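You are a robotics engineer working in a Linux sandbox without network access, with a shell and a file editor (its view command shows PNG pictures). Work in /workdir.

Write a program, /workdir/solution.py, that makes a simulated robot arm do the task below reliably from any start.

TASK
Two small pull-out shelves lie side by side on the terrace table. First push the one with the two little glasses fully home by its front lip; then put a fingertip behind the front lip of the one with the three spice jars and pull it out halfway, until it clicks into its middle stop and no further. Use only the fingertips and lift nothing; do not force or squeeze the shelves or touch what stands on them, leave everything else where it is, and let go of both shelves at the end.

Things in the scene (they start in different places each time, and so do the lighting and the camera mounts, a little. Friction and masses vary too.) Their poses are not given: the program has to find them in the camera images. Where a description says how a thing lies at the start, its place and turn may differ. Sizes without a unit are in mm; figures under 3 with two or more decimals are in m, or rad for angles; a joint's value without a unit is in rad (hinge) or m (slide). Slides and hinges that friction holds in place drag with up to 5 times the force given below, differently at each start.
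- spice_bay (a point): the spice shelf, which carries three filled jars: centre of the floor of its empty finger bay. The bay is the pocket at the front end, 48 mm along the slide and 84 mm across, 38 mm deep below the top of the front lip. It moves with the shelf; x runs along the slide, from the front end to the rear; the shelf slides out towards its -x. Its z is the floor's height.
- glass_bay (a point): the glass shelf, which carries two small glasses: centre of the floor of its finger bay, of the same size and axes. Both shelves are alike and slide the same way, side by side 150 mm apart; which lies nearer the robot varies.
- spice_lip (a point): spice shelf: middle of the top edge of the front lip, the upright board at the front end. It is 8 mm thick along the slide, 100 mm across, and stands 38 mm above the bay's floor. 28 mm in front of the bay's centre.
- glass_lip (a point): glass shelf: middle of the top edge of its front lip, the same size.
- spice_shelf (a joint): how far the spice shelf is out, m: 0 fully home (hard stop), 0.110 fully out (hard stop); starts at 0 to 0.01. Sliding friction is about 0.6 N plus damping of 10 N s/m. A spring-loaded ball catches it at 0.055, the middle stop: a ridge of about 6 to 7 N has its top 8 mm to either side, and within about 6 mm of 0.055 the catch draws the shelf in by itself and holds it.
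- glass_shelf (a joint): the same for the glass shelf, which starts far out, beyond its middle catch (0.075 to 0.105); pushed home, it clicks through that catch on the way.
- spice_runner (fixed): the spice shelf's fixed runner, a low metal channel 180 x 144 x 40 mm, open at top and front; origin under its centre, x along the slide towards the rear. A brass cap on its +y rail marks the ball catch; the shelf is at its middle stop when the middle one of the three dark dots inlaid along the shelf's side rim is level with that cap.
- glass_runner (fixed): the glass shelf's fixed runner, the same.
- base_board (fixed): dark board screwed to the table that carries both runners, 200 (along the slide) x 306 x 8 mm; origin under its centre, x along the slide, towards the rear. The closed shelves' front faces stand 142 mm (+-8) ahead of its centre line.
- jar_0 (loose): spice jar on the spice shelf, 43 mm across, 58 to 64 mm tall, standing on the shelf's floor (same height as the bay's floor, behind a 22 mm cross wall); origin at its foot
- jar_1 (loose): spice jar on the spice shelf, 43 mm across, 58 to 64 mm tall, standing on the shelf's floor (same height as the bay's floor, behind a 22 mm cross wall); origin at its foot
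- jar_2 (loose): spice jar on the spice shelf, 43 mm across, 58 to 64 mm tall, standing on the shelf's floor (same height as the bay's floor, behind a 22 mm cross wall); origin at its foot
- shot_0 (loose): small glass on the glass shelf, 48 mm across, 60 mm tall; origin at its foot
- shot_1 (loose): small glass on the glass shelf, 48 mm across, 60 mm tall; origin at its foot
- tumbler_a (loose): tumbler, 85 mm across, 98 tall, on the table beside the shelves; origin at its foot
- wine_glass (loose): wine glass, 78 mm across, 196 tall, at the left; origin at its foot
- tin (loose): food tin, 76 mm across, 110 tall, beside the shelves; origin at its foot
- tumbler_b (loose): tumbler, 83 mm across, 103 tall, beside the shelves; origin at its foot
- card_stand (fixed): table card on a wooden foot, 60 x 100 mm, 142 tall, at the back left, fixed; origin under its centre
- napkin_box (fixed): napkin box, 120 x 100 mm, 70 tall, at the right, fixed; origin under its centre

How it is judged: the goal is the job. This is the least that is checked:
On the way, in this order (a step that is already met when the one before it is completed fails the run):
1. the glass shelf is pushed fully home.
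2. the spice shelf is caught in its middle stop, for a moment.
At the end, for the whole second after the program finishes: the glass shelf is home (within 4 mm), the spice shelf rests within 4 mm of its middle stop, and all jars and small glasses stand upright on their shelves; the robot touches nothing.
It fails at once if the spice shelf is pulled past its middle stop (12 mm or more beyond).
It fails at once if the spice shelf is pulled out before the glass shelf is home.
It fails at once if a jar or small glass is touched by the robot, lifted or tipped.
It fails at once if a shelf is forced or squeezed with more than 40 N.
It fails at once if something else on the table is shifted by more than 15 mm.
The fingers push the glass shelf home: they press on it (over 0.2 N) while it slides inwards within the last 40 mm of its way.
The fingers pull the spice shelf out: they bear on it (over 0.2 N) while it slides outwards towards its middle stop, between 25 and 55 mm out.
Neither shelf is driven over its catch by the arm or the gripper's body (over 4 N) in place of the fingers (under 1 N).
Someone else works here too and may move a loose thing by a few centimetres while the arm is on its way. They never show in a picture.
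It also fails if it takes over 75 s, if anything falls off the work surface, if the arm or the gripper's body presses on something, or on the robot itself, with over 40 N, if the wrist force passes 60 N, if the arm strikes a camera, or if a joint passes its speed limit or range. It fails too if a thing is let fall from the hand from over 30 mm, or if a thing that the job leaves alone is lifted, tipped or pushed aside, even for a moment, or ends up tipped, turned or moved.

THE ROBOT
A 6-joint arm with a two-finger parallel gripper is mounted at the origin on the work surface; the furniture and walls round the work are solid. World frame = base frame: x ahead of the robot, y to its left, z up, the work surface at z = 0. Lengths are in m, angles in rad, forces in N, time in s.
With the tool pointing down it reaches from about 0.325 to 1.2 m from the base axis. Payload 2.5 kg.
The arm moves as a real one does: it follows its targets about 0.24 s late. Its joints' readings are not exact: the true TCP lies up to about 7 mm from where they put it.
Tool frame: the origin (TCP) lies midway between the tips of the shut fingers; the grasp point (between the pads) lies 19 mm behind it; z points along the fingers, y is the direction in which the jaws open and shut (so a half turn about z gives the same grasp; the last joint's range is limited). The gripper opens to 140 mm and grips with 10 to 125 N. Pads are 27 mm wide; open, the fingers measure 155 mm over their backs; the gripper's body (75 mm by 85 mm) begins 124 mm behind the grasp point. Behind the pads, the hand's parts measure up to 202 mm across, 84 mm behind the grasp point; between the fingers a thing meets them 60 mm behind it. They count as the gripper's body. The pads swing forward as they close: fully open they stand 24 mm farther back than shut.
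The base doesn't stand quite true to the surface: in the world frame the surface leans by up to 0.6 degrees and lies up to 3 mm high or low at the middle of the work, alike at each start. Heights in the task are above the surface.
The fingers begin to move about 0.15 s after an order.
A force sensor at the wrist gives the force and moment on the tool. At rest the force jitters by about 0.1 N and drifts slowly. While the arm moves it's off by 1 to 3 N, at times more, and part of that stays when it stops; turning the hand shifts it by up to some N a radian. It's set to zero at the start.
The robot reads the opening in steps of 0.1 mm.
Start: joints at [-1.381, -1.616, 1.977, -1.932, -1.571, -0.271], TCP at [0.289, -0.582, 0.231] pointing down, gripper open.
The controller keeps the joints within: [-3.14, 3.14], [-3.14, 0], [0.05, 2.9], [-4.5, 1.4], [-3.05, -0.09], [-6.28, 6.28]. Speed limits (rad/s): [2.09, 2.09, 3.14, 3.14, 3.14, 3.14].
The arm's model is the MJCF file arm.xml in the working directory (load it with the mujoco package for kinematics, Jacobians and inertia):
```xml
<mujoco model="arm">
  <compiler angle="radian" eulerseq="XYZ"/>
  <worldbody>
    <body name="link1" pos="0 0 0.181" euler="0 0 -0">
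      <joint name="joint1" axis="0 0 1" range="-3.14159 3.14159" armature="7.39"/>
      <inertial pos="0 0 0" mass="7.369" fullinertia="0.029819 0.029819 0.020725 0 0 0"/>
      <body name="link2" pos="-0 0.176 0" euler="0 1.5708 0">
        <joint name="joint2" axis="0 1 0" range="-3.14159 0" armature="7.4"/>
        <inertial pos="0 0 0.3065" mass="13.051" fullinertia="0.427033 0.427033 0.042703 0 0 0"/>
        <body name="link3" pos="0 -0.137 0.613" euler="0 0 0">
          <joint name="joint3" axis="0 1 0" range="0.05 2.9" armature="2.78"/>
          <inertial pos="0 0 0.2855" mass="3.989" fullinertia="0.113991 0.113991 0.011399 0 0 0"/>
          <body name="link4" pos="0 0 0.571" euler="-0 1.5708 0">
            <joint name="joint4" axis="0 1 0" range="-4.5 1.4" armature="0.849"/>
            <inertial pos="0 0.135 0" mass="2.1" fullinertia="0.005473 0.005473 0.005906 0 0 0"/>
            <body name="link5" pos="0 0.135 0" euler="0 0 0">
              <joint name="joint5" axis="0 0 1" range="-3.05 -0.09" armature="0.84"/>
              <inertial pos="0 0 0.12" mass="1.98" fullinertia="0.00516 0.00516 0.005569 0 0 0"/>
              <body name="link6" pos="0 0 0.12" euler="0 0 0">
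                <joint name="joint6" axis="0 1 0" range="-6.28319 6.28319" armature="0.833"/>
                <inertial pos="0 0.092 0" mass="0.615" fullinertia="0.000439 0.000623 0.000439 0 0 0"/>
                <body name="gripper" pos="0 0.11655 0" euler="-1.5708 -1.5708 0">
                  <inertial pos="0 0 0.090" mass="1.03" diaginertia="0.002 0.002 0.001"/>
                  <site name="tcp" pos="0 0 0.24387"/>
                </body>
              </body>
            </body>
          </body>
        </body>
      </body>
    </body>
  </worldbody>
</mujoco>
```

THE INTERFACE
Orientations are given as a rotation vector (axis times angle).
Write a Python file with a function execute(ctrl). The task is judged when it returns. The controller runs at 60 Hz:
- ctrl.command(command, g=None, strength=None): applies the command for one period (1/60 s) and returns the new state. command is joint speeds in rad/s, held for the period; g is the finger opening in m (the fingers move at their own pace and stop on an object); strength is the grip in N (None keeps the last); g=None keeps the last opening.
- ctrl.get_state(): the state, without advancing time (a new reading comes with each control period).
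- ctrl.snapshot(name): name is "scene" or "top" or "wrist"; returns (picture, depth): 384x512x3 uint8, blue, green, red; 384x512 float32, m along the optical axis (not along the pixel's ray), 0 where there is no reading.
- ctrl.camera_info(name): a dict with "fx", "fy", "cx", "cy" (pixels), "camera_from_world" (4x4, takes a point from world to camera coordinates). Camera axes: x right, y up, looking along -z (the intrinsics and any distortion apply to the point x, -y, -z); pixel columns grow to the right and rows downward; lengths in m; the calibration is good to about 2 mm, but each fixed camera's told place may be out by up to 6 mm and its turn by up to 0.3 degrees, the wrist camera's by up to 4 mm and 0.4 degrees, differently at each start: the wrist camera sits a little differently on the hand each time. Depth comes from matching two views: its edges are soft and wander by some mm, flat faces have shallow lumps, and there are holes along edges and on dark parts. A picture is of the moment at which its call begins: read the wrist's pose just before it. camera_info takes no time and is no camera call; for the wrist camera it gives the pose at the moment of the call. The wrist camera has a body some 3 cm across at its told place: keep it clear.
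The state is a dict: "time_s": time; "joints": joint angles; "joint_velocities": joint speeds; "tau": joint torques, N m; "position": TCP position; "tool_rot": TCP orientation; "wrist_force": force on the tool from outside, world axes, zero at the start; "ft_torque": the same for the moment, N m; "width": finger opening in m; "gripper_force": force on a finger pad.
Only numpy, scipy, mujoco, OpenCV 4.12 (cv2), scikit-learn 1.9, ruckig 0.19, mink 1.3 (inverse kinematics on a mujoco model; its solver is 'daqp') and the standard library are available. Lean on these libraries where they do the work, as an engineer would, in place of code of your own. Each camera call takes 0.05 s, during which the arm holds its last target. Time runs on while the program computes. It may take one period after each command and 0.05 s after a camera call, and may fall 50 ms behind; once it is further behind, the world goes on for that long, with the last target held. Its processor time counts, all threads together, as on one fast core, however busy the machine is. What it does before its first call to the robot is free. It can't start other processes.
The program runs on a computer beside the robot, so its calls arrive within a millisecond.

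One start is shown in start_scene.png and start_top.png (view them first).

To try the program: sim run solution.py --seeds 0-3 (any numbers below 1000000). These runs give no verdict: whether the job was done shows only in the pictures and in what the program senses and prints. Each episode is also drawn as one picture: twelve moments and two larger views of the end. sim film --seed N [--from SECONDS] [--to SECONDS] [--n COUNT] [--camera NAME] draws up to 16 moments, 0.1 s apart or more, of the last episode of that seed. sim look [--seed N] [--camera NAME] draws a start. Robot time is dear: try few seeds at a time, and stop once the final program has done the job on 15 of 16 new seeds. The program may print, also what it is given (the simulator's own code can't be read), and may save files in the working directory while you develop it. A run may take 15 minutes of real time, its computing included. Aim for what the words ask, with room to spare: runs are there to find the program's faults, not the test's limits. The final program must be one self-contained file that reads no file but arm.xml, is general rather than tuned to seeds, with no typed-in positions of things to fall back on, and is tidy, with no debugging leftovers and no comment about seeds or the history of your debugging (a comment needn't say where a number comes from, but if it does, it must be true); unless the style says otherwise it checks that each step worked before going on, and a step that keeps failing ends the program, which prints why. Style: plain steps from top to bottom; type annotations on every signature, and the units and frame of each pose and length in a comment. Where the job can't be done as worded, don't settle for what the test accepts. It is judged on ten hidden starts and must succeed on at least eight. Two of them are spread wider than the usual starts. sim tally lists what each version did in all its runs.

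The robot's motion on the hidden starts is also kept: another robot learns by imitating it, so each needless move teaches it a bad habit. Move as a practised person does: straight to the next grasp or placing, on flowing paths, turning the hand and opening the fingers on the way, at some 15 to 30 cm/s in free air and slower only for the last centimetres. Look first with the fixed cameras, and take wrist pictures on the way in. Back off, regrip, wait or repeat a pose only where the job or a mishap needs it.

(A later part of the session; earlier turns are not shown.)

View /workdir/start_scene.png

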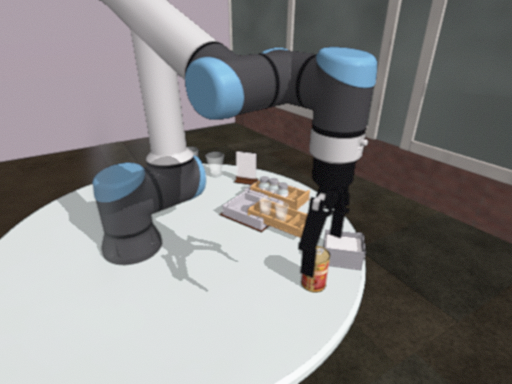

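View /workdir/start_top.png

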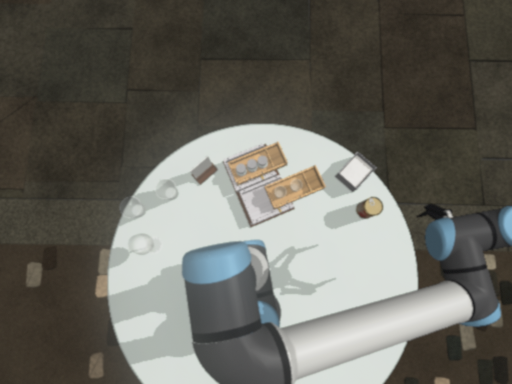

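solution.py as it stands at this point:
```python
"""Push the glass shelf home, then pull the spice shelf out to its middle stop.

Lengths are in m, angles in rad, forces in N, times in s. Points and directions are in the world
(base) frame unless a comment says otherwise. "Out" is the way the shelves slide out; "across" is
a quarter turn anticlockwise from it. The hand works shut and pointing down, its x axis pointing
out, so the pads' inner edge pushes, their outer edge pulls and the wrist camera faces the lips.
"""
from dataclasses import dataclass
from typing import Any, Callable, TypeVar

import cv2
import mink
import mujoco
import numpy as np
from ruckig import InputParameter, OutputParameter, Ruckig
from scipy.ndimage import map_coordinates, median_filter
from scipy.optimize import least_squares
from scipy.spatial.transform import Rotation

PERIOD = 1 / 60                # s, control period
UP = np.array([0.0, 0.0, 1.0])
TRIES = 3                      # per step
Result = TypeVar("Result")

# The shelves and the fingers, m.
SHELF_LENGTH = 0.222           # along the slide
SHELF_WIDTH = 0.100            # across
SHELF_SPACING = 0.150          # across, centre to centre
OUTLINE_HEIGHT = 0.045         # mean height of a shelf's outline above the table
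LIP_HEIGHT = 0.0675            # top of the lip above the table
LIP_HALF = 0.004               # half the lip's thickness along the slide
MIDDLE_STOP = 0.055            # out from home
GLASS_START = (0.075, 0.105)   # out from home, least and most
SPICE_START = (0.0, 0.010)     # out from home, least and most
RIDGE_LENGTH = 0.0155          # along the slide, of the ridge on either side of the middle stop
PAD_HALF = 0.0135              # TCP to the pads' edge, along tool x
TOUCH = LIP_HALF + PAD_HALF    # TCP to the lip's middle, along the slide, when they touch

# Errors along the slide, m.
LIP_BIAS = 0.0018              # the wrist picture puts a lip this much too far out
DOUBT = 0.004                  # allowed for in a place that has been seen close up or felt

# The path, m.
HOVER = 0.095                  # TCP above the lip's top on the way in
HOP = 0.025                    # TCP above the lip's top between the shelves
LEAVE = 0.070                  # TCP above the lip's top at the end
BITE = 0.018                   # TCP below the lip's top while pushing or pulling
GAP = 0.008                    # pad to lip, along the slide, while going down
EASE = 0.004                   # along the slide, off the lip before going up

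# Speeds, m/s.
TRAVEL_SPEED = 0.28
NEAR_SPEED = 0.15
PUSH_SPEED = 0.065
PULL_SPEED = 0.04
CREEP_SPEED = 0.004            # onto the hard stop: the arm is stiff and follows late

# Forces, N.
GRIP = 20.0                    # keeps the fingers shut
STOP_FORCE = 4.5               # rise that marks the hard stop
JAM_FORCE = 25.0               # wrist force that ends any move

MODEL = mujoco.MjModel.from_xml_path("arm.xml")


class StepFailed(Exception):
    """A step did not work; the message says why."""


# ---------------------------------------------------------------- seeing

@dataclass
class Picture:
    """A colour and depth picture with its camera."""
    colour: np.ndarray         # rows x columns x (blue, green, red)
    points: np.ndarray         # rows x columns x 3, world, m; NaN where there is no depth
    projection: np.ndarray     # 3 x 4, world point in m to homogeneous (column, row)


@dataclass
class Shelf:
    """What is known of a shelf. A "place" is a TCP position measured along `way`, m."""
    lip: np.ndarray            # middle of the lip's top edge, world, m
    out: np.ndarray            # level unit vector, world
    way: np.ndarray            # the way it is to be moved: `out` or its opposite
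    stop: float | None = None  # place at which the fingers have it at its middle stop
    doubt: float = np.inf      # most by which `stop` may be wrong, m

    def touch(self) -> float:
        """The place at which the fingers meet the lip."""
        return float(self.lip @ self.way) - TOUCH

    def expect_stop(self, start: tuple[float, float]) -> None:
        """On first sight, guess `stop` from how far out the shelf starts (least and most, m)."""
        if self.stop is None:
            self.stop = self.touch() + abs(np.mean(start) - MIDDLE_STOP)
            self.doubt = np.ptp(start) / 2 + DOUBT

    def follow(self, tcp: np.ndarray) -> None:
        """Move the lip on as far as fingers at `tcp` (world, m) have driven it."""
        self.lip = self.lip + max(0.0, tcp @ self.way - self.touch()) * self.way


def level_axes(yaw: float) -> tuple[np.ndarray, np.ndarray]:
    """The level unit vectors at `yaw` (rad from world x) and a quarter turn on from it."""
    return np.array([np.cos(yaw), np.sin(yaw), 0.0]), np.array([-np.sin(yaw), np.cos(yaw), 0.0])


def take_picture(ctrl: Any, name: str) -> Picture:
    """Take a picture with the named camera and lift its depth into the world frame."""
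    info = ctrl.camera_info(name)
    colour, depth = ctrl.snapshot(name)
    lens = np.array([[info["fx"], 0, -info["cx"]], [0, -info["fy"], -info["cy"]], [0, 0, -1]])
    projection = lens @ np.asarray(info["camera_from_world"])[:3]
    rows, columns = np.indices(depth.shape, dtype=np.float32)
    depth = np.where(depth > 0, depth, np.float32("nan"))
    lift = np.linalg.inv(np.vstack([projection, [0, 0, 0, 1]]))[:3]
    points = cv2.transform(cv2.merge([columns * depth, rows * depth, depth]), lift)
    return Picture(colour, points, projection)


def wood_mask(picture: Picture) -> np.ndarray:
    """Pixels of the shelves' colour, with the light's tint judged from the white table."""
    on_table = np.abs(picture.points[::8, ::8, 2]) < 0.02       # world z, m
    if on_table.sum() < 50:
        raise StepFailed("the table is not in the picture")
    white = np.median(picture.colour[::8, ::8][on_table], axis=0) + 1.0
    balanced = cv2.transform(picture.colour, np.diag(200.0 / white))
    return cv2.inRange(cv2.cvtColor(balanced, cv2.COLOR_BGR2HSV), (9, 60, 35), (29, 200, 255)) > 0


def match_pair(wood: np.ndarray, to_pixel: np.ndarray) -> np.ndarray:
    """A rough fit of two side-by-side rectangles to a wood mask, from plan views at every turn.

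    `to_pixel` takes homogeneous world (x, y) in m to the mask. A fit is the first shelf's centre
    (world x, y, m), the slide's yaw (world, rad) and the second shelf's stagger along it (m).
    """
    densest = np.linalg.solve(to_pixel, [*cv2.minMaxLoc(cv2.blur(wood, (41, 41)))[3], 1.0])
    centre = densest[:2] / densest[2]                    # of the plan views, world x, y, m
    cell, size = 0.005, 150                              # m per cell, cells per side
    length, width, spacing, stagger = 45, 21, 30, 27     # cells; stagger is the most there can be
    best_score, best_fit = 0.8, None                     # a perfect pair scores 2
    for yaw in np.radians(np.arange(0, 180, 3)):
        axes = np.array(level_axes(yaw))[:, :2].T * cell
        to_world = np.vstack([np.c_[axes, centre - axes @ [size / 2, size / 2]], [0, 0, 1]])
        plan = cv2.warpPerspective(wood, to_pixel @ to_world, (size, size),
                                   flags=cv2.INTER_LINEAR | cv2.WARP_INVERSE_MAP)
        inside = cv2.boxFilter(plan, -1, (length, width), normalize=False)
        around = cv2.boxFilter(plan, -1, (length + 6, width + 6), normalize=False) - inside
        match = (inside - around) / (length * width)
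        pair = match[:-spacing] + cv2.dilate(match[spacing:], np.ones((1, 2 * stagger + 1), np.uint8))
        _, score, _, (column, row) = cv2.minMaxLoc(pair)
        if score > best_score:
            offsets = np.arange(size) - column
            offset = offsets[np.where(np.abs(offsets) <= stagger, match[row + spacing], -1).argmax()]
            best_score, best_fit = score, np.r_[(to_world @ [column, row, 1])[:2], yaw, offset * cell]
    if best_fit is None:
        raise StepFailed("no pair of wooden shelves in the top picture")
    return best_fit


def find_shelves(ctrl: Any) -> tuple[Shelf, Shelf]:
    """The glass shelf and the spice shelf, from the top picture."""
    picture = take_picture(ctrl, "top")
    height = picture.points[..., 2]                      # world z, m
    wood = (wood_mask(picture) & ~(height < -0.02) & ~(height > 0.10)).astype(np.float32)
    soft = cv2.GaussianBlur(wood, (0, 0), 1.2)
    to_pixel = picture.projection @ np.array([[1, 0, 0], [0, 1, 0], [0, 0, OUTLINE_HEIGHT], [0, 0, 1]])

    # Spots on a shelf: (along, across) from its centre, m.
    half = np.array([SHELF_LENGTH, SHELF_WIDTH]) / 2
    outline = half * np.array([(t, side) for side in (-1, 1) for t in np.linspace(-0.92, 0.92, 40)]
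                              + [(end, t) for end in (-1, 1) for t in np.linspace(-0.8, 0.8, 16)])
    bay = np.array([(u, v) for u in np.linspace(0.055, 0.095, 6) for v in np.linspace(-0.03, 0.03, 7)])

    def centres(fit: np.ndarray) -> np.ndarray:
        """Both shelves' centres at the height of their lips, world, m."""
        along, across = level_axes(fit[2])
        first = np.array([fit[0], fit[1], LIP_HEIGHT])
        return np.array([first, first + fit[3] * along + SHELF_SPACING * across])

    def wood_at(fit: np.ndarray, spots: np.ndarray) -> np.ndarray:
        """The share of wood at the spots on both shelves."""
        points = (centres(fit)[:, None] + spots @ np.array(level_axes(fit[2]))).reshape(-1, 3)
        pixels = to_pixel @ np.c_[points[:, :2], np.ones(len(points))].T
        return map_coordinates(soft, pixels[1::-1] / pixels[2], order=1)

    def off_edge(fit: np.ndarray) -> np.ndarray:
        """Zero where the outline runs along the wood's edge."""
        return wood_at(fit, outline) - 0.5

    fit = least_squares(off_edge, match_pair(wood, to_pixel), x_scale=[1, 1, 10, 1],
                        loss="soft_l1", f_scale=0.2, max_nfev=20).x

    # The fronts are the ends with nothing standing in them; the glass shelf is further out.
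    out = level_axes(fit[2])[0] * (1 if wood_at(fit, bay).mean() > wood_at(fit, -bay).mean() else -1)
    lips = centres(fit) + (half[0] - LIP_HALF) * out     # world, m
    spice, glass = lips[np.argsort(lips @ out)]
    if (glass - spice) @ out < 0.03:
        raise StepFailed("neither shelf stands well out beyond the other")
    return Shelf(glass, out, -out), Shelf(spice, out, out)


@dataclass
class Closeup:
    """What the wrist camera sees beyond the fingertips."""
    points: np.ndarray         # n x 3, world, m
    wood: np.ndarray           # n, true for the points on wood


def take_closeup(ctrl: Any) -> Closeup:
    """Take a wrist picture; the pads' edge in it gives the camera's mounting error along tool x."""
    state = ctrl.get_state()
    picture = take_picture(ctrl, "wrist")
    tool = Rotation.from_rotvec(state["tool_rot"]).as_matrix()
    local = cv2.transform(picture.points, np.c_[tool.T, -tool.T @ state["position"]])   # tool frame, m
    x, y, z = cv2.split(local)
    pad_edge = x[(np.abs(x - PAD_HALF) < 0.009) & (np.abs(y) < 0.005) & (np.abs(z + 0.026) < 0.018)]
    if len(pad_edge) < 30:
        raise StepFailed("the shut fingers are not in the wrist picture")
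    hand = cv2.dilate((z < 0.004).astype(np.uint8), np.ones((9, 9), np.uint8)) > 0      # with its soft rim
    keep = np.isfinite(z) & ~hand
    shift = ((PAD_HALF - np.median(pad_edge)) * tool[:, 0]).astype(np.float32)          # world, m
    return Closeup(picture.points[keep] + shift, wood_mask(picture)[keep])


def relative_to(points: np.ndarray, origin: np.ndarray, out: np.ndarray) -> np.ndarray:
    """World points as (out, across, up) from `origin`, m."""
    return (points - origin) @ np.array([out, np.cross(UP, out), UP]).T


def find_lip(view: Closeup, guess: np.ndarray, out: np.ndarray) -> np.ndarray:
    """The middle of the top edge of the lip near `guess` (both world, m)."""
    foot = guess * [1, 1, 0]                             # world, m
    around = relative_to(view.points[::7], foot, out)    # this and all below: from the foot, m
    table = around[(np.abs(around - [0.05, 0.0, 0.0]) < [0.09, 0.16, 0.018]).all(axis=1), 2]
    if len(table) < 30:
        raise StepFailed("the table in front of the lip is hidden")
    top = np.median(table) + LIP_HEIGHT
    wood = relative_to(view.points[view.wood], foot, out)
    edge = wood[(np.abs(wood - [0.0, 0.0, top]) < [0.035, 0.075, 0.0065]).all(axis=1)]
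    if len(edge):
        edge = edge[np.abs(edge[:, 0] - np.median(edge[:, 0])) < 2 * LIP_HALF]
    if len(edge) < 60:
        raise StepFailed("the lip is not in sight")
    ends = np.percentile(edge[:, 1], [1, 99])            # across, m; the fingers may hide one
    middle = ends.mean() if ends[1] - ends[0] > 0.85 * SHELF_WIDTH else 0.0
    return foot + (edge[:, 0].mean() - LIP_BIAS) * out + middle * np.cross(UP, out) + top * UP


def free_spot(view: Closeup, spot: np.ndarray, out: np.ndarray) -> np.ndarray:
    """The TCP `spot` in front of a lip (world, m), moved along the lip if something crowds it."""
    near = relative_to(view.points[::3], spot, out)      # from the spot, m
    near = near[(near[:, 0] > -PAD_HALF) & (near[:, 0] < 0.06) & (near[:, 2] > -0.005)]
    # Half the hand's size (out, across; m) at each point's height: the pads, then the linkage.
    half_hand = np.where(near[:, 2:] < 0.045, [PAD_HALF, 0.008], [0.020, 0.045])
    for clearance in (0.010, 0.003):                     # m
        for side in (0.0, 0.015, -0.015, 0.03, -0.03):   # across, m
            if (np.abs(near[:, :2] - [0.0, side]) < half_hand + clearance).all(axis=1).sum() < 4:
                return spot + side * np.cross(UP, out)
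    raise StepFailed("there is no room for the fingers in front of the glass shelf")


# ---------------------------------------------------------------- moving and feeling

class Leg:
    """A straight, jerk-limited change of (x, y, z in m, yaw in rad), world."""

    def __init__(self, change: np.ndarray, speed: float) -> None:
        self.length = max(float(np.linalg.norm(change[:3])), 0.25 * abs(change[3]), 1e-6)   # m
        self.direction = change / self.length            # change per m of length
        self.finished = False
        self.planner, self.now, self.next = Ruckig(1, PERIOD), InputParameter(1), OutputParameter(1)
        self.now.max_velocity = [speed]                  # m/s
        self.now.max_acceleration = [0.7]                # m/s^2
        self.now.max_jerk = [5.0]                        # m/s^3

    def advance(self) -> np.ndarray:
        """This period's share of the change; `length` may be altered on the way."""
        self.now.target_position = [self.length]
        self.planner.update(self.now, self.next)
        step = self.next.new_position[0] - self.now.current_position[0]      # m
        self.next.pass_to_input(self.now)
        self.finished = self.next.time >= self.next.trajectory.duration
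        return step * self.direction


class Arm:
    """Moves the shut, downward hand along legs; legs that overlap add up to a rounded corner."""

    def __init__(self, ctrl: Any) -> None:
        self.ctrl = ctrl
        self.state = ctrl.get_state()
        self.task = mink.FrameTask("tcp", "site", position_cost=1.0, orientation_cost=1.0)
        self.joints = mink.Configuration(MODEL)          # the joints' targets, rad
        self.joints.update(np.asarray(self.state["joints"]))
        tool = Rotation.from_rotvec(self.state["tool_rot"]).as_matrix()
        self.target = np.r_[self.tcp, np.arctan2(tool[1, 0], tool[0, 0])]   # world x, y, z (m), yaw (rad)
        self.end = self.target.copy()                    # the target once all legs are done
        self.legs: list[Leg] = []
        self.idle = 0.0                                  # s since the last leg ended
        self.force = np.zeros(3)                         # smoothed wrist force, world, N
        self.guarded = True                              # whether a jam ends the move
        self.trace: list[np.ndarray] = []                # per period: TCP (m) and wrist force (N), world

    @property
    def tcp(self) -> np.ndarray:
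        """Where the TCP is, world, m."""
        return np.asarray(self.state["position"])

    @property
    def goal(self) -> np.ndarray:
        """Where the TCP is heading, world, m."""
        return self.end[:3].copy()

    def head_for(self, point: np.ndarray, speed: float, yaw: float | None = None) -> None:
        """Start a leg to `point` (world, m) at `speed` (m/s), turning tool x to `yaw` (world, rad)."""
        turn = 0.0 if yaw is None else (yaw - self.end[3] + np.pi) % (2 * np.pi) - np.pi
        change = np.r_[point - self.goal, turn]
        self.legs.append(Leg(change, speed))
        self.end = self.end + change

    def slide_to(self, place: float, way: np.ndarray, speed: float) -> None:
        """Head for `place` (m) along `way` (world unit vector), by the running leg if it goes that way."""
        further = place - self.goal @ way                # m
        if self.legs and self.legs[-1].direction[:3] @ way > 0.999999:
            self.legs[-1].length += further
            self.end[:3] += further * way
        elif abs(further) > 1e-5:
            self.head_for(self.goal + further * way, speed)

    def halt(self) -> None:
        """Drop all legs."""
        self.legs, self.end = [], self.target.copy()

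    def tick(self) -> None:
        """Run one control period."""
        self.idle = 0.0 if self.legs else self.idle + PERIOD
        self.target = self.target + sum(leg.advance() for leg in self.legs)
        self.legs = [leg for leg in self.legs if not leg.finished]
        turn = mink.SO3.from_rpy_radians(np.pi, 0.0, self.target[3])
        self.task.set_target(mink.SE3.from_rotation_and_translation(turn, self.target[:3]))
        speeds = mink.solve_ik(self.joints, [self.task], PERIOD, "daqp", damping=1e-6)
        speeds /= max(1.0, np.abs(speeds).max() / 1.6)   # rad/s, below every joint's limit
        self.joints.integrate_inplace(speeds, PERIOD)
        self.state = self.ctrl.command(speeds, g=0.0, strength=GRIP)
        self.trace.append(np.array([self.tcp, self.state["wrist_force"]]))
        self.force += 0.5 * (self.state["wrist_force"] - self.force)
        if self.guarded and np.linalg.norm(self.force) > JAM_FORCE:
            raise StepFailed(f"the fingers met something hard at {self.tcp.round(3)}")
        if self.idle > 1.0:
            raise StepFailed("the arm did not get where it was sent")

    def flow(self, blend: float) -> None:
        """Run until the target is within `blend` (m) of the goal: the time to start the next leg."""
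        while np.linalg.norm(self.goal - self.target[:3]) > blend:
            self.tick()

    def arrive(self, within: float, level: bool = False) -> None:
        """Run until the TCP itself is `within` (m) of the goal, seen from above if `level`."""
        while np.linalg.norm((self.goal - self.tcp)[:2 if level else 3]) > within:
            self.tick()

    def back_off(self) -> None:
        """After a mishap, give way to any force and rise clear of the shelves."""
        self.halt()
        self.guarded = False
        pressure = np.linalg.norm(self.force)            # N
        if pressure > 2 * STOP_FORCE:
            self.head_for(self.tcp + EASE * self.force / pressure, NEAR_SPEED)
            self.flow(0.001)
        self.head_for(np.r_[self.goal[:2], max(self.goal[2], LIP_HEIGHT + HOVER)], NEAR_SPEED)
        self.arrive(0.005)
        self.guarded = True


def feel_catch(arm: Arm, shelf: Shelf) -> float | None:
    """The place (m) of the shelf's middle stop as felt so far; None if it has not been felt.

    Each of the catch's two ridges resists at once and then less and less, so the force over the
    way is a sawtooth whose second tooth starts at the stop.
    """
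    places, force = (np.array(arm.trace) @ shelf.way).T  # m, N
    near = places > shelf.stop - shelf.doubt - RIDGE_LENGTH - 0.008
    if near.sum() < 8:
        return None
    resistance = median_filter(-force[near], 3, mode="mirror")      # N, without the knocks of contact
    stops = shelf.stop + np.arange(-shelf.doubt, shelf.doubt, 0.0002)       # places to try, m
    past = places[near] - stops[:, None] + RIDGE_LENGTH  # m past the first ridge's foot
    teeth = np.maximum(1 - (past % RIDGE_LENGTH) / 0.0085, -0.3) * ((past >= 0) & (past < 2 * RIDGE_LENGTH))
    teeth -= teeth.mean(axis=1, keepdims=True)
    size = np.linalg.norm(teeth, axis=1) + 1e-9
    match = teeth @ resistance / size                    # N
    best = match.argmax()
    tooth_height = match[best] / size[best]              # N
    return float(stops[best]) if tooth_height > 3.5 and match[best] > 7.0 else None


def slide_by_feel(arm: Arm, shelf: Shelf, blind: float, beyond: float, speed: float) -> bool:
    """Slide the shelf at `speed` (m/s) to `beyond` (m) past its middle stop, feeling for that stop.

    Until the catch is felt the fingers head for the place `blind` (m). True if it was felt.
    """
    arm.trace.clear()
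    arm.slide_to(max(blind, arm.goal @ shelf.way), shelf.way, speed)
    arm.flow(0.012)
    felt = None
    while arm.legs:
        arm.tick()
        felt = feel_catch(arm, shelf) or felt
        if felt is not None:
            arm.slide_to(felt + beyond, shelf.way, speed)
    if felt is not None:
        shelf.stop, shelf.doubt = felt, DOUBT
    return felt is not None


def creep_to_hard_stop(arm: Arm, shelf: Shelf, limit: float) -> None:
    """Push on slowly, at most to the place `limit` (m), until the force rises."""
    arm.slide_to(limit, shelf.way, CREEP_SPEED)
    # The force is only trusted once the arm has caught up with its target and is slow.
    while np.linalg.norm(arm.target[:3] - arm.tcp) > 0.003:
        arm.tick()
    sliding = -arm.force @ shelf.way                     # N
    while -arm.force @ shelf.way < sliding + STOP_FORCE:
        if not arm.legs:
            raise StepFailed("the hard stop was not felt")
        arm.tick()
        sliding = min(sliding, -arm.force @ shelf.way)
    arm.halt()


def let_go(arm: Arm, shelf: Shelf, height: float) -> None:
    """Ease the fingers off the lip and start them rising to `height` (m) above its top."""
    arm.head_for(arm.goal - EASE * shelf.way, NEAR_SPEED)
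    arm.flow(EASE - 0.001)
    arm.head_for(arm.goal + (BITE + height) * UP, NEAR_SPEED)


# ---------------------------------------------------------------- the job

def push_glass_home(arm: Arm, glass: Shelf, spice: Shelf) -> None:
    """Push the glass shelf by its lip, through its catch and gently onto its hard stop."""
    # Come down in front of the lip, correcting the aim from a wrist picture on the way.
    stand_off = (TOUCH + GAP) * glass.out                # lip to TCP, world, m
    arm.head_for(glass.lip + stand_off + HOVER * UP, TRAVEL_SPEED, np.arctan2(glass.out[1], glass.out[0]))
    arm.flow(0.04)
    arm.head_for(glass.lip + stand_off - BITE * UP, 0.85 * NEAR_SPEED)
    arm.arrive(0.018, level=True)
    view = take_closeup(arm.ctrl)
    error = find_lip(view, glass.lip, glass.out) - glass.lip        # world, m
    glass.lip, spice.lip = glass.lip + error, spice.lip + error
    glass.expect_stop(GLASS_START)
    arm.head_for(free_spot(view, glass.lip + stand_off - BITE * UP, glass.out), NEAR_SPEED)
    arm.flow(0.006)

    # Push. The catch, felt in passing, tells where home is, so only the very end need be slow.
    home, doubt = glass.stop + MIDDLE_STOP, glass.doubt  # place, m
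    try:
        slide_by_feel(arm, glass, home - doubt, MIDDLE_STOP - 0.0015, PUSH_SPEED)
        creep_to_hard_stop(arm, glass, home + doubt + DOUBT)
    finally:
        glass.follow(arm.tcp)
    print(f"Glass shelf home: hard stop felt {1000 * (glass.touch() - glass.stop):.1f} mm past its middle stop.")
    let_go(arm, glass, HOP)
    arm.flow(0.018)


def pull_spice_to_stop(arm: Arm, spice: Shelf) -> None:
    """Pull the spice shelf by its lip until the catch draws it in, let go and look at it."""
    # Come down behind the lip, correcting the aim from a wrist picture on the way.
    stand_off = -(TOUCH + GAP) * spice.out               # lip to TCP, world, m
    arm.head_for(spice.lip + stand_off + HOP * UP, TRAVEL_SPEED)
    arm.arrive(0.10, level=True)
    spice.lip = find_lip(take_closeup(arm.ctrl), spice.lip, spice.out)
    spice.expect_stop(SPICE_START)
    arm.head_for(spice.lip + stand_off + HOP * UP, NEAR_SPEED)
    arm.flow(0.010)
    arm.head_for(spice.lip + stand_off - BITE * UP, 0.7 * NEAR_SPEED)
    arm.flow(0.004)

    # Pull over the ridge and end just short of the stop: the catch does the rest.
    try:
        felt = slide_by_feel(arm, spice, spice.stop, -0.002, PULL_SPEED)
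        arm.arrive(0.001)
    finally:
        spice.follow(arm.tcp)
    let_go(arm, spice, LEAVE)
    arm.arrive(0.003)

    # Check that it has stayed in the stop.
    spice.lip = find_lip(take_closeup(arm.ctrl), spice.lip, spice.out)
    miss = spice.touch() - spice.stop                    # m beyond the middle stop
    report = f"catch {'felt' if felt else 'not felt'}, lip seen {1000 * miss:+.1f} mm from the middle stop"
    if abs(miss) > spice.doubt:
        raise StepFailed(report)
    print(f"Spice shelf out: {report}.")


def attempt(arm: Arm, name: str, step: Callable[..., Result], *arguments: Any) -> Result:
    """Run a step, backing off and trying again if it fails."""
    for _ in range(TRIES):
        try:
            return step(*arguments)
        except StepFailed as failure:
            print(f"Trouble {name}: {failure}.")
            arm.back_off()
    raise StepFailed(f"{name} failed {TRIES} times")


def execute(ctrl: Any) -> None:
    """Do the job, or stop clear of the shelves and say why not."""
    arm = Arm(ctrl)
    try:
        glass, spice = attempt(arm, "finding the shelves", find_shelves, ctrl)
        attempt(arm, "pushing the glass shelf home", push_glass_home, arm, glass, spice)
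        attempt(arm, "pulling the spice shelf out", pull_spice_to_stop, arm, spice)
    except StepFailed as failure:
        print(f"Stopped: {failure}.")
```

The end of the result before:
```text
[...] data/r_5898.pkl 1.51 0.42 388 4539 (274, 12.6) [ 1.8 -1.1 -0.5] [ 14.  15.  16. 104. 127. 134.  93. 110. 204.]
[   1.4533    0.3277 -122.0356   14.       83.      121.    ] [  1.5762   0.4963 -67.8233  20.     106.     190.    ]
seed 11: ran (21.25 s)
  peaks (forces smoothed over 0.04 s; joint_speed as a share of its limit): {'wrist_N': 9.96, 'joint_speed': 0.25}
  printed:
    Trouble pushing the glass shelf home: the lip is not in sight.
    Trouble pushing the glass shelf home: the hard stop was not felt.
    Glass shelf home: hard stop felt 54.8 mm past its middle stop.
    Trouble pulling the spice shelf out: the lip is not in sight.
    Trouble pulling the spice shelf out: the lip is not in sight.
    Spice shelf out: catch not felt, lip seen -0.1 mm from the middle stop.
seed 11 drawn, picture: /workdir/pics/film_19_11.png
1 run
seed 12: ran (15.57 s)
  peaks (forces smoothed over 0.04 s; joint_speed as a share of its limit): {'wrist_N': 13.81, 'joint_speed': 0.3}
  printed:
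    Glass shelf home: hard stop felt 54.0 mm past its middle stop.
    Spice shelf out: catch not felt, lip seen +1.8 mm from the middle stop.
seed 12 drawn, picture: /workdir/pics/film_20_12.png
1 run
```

```bash
cd /workdir; python - <<'E'
s=open('solution.py').read()
s=s.replace('''        slide_by_feel(arm, glass,''','''        felt = slide_by_feel(arm, glass,''')
s=s.replace('''    print(f"Glass shelf home: hard stop felt {1000 * (glass.touch() - glass.stop):.1f} mm past its middle stop.")
''','''    catch = f"{1000 * (glass.touch() - glass.stop):.1f} mm past the catch" if felt else "but not the catch"
    print(f"Glass shelf home: hard stop felt, {catch}.")
''')
open('solution.py','w').write(s)
E
sim run solution.py --seeds 1000-1007
```

```text
seed 1000: ran (11.3 s)
  peaks (forces smoothed over 0.04 s; joint_speed as a share of its limit): {'wrist_N': 14.02, 'joint_speed': 0.27}
  printed:
    Glass shelf home: hard stop felt, 54.4 mm past the catch.
    Spice shelf out: catch felt, lip seen +0.4 mm from the middle stop.
seed 1001: ran (11.57 s)
  peaks (forces smoothed over 0.04 s; joint_speed as a share of its limit): {'wrist_N': 13.9, 'joint_speed': 0.25}
  printed:
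    Glass shelf home: hard stop felt, 54.5 mm past the catch.
    Spice shelf out: catch felt, lip seen -0.8 mm from the middle stop.
seed 1002: ran (11.9 s)
  peaks (forces smoothed over 0.04 s; joint_speed as a share of its limit): {'wrist_N': 13.38, 'joint_speed': 0.24}
  printed:
    Glass shelf home: hard stop felt, 54.8 mm past the catch.
    Spice shelf out: catch felt, lip seen -1.0 mm from the middle stop.
seed 1003: ran (10.88 s)
  peaks (forces smoothed over 0.04 s; joint_speed as a share of its limit): {'wrist_N': 15.91, 'joint_speed': 0.28}
  printed:
    Glass shelf home: hard stop felt, 54.4 mm past the catch.
    Spice shelf out: catch felt, lip seen -0.0 mm from the middle stop.
seed 1004: ran (11.33 s)
  peaks (forces smoothed over 0.04 s; joint_speed as a share of its limit): {'wrist_N': 12.37, 'joint_speed': 0.25}
  printed:
    Glass shelf home: hard stop felt, 54.4 mm past the catch.
    Spice shelf out: catch felt, lip seen -0.0 mm from the middle stop.
seed 1005: ran (11.6 s)
  peaks (forces smoothed over 0.04 s; joint_speed as a share of its limit): {'wrist_N': 12.36, 'joint_speed': 0.33}
  printed:
    Glass shelf home: hard stop felt, 54.9 mm past the catch.
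    Spice shelf out: catch felt, lip seen +0.3 mm from the middle stop.
seed 1006: ran (11.57 s)
  peaks (forces smoothed over 0.04 s; joint_speed as a share of its limit): {'wrist_N': 13.27, 'joint_speed': 0.25}
  printed:
    Glass shelf home: hard stop felt, 55.1 mm past the catch.
    Spice shelf out: catch felt, lip seen +0.3 mm from the middle stop.
seed 1007: ran (12.43 s)
  peaks (forces smoothed over 0.04 s; joint_speed as a share of its limit): {'wrist_N': 10.8, 'joint_speed': 0.22}
  printed:
    Glass shelf home: hard stop felt, 55.0 mm past the catch.
    Spice shelf out: catch felt, lip seen +0.2 mm from the middle stop.
seed 1000 drawn, picture: /workdir/pics/film_28_1000.png
seed 1001 drawn, picture: /workdir/pics/film_28_1001.png
seed 1002 drawn, picture: /workdir/pics/film_28_1002.png
seed 1003 drawn, picture: /workdir/pics/film_28_1003.png
seed 1004 drawn, picture: /workdir/pics/film_28_1004.png
seed 1005 drawn, picture: /workdir/pics/film_28_1005.png
seed 1006 drawn, picture: /workdir/pics/film_28_1006.png
seed 1007 drawn, picture: /workdir/pics/film_28_1007.png
8 run
```

```bash
cd /workdir; sim run solution.py --seeds 1008-1015 | grep -v drawn; sim tally; python - <<'E'
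import cv2,glob,numpy as np
for n,r in (('a',range(1000,1008)),('b',range(1008,1016))):
    T=[]
    for s in r:
        im=cv2.imread(glob.glob(f'pics/film_*_{s}.png')[0])
        w=cv2.resize(im[675+130:,:600],(480,256),interpolation=cv2.INTER_AREA);t=cv2.resize(im[675+125:675+285,600+150:600+450],(480,256),interpolation=cv2.INTER_CUBIC)
        cv2.putText(w,str(s),(5,20),0,.7,(0,0,255),2);T.append(np.hstack([w,t]))
    cv2.imwrite(n+'.png',np.vstack([np.hstack(T[i:i+2]) for i in range(0,8,2)]))
E
```

View /workdir/a.png

View /workdir/b.png

```text
seed 1008: ran (12.15 s)
  peaks (forces smoothed over 0.04 s; joint_speed as a share of its limit): {'wrist_N': 12.41, 'joint_speed': 0.22}
  printed:
    Glass shelf home: hard stop felt, 55.0 mm past the catch.
    Spice shelf out: catch felt, lip seen +0.1 mm from the middle stop.
seed 1009: ran (11.82 s)
  peaks (forces smoothed over 0.04 s; joint_speed as a share of its limit): {'wrist_N': 14.3, 'joint_speed': 0.23}
  printed:
    Glass shelf home: hard stop felt, 54.4 mm past the catch.
    Spice shelf out: catch felt, lip seen -0.2 mm from the middle stop.
seed 1010: ran (11.75 s)
  peaks (forces smoothed over 0.04 s; joint_speed as a share of its limit): {'wrist_N': 12.23, 'joint_speed': 0.21}
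  printed:
    Glass shelf home: hard stop felt, 54.7 mm past the catch.
    Spice shelf out: catch felt, lip seen +0.2 mm from the middle stop.
seed 1011: ran (11.3 s)
  peaks (forces smoothed over 0.04 s; joint_speed as a share of its limit): {'wrist_N': 10.04, 'joint_speed': 0.29}
  printed:
    Glass shelf home: hard stop felt, 54.8 mm past the catch.
    Spice shelf out: catch felt, lip seen +0.1 mm from the middle stop.
seed 1012: ran (12.37 s)
  peaks (forces smoothed over 0.04 s; joint_speed as a share of its limit): {'wrist_N': 12.86, 'joint_speed': 0.22}
  printed:
    Glass shelf home: hard stop felt, 55.0 mm past the catch.
    Spice shelf out: catch felt, lip seen -0.2 mm from the middle stop.
seed 1013: ran (11.78 s)
  peaks (forces smoothed over 0.04 s; joint_speed as a share of its limit): {'wrist_N': 14.42, 'joint_speed': 0.24}
  printed:
    Glass shelf home: hard stop felt, 55.0 mm past the catch.
    Spice shelf out: catch felt, lip seen +0.2 mm from the middle stop.
seed 1014: ran (12.05 s)
  peaks (forces smoothed over 0.04 s; joint_speed as a share of its limit): {'wrist_N': 12.86, 'joint_speed': 0.24}
  printed:
    Glass shelf home: hard stop felt, 54.3 mm past the catch.
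    Spice shelf out: catch felt, lip seen -0.4 mm from the middle stop.
seed 1015: ran (11.57 s)
  peaks (forces smoothed over 0.04 s; joint_speed as a share of its limit): {'wrist_N': 13.03, 'joint_speed': 0.27}
  printed:
    Glass shelf home: hard stop felt, 54.8 mm past the catch.
    Spice shelf out: catch felt, lip seen -0.2 mm from the middle stop.
8 run
version 1, grab.py: 6 runs, on seeds 0-5; peak wrist force 0 N, highest fall 0 mm, largest shift of a thing to be left alone 0 mm
version 2, explore.py: 2 runs, on seeds 14,20; peak wrist force 1 N, highest fall 0 mm, largest shift of a thing to be left alone 0 mm
version 3, dev.py: 2 runs, on seeds 3,14; peak wrist force 21 N, highest fall 0 mm, largest shift of a thing to be left alone 0 mm
version 4, dev.py: 4 runs, on seeds 3,17,20,23; peak wrist force 12 N, highest fall 0 mm, largest shift of a thing to be left alone 0 mm
version 5, dev.py: 4 runs, on seeds 3,17,24,27; peak wrist force 14 N, highest fall 0 mm, largest shift of a thing to be left alone 0 mm
version 6, f1.py: 1 runs, on seeds 11; peak wrist force 10 N, highest fall 0 mm, largest shift of a thing to be left alone 0 mm
version 7, f2.py: 1 runs, on seeds 12; peak wrist force 14 N, highest fall 0 mm, largest shift of a thing to be left alone 0 mm
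version 8, solution.py as it stands: 16 runs, on seeds 1000-1015; peak wrist force 16 N, highest fall 0 mm, largest shift of a thing to be left alone 0 mm
```

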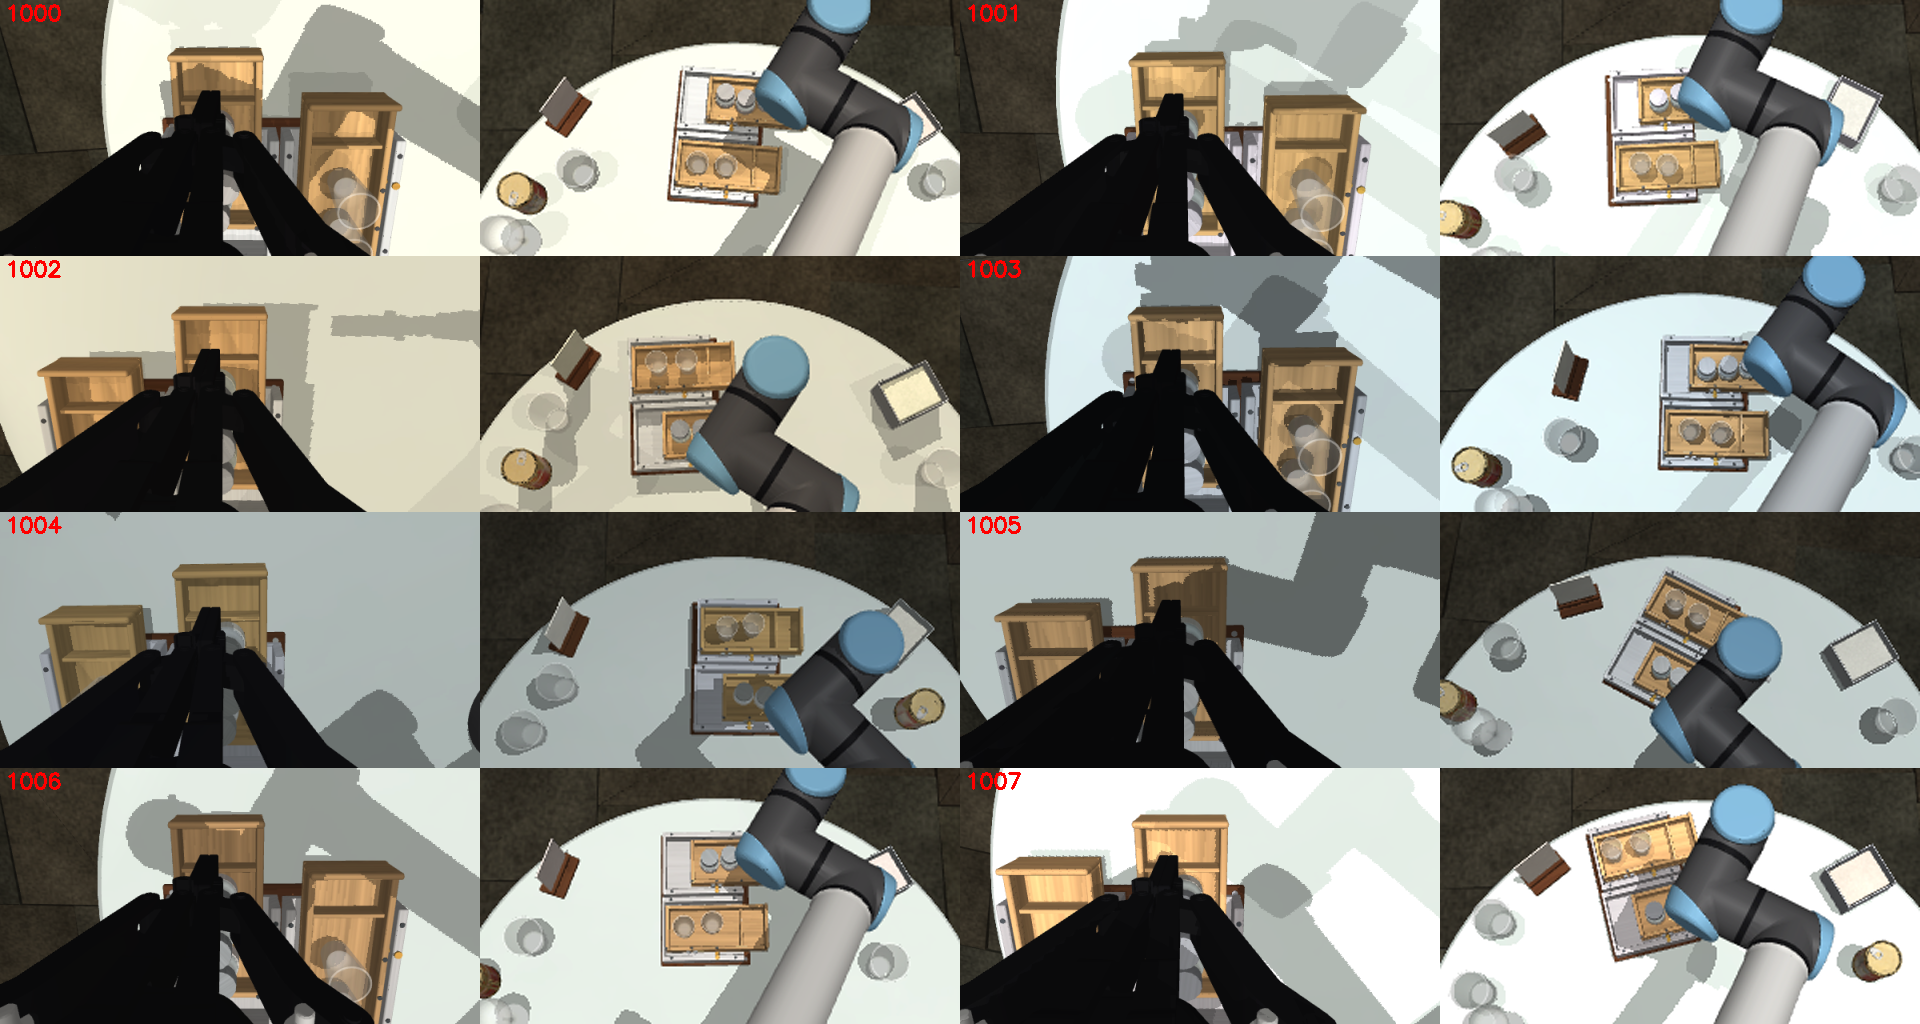

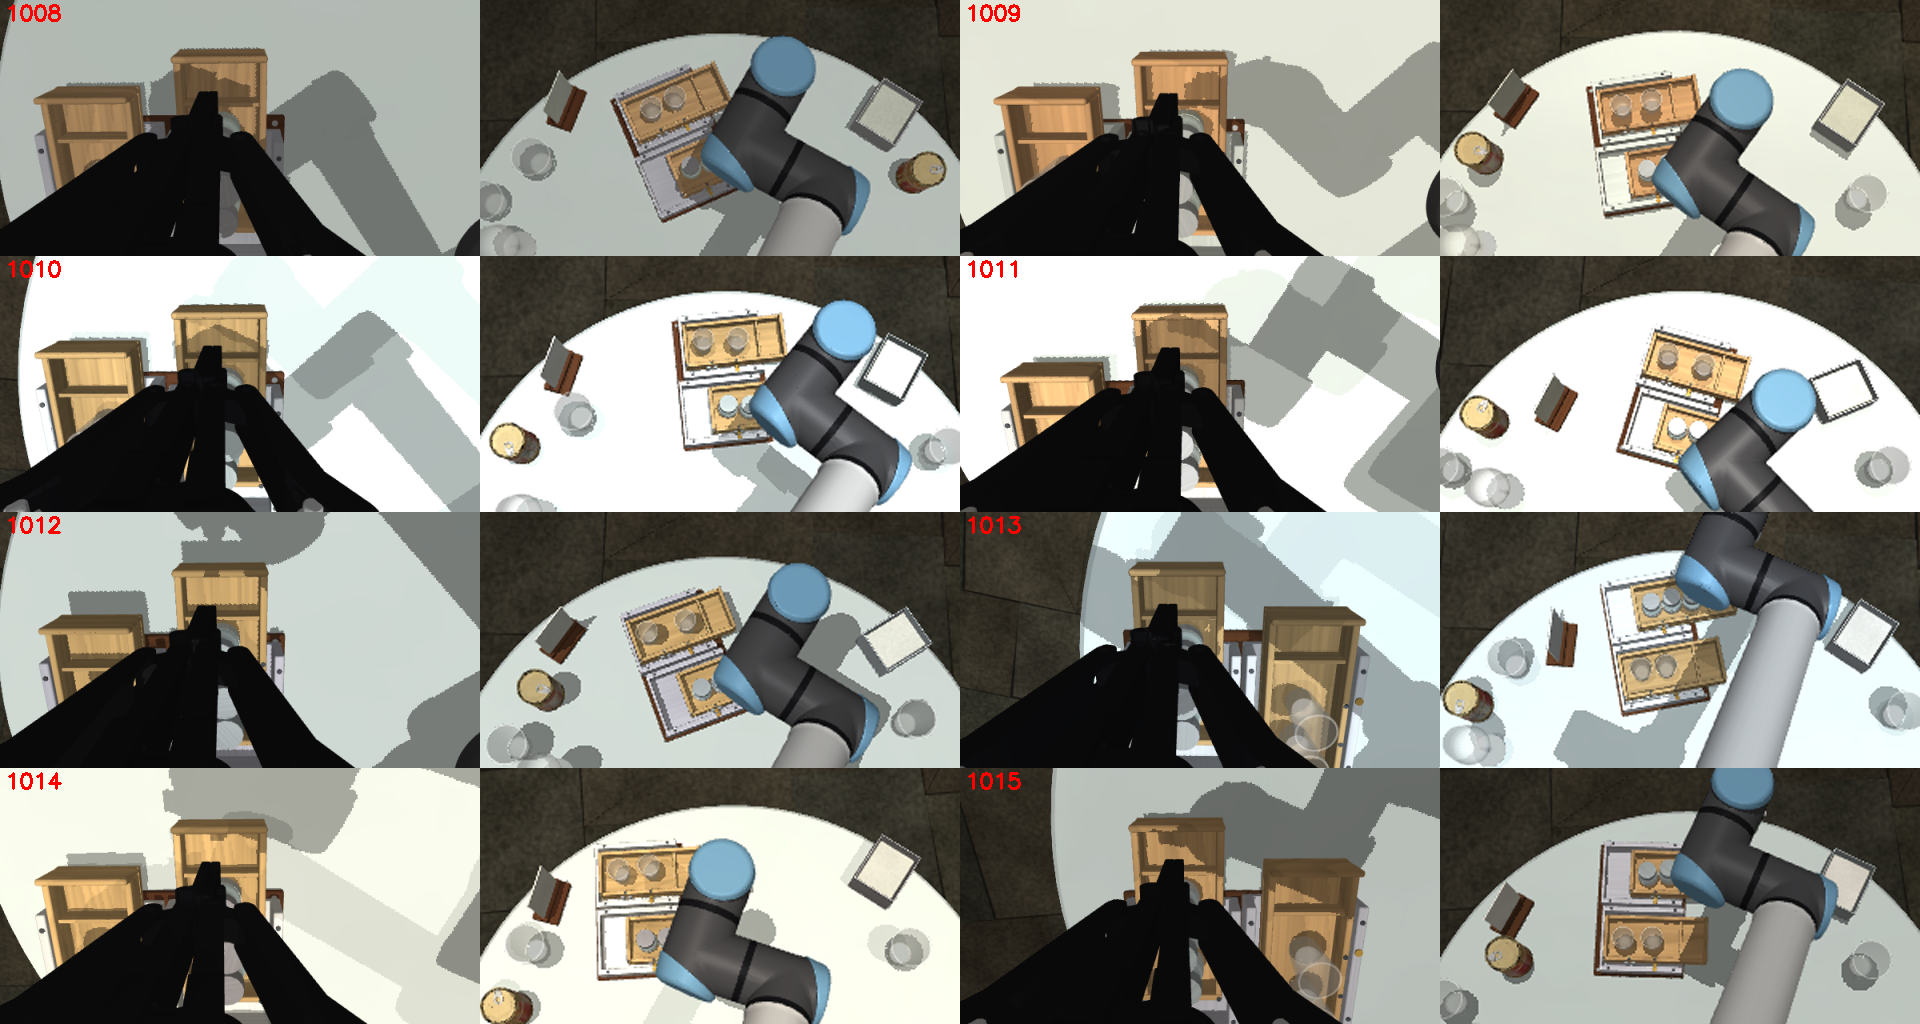

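```bash
cd /workdir; for s in $(seq 1000 1015); do f=$(sim film --seed $s --from 10.7 --to 10.8 --n 1 --camera scene | sed 's/picture: //'); cp $f looks/end_$s.png; done; python - <<'E'
import cv2,numpy as np
ims=[cv2.imread(f'looks/end_{s}.png') for s in range(1000,1016)];print(ims[0].shape)
T=[]
for im in ims:
    k=im.shape[0]/384
    T.append(cv2.resize(im[int(140*k):int(260*k),int(190*k):int(350*k)],(480,360),interpolation=cv2.INTER_CUBIC))
cv2.imwrite('a.png',np.vstack([np.hstack(T[i:i+4]) for i in range(0,16,4)]))
E
grep -n -i -E "DEV|seed|debug" solution.py; wc -l solution.py
```

View /workdir/a.png

```text
(450, 1200, 3)
520 solution.py
```

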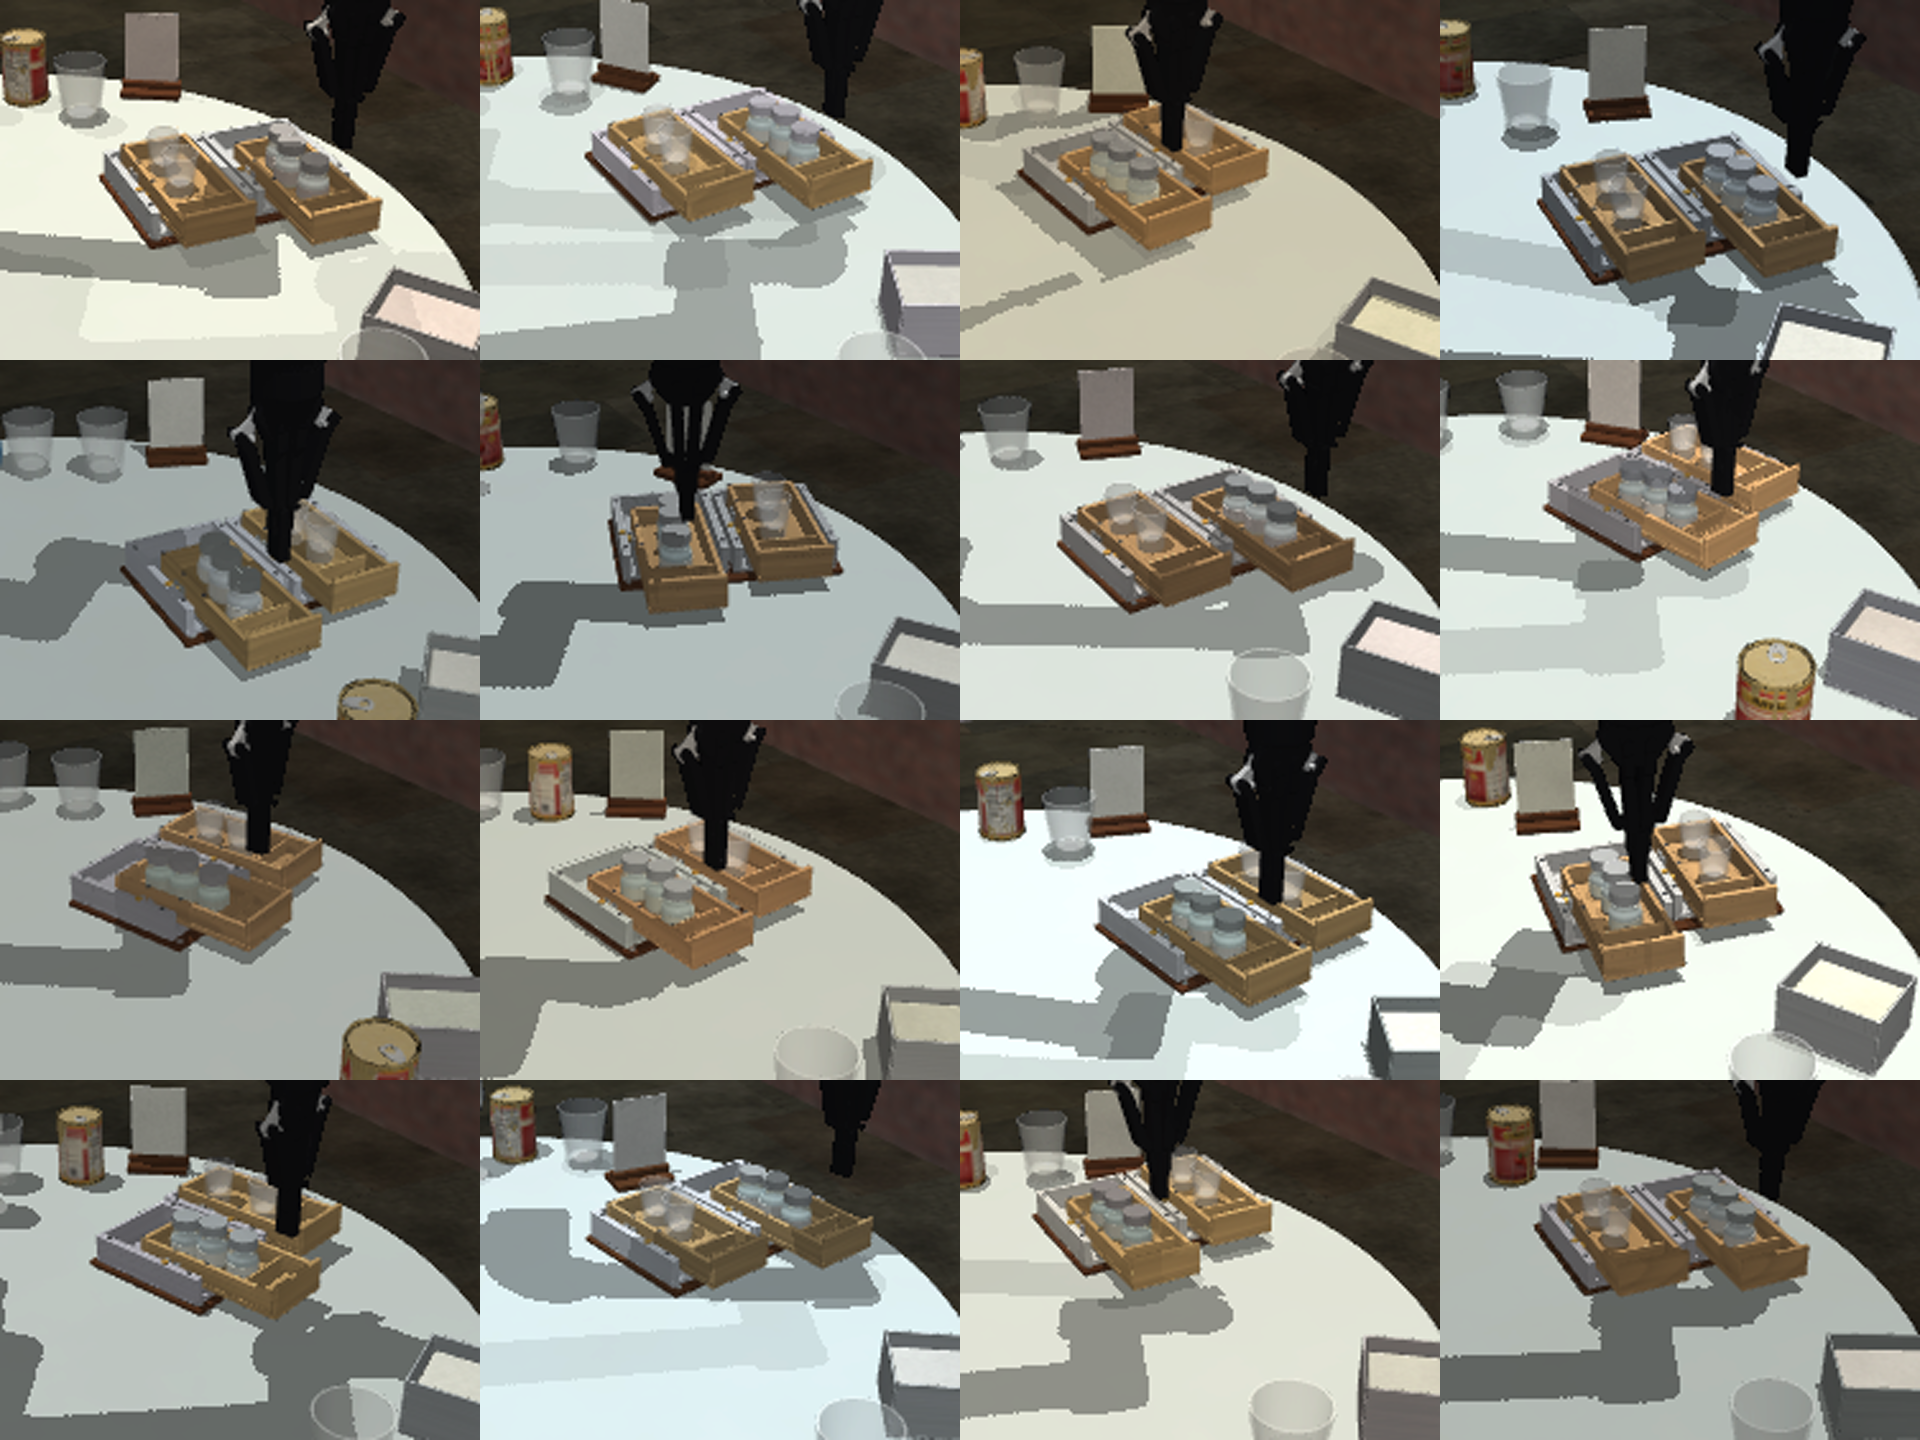

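```bash
cd /workdir; rm -rf t[0-9]*.py viz.py plot.py grab.py explore.py dev.py f1.py f2.py wrap.txt fault.txt a.png b.png c.png data looks __pycache__; ls; sim tally | tail -1
```

```text
arm.xml
pics
solution.py
start_scene.png
start_top.png
version 8, solution.py as it stands: 16 runs, on seeds 1000-1015; peak wrist force 16 N, highest fall 0 mm, largest shift of a thing to be left alone 0 mm
```

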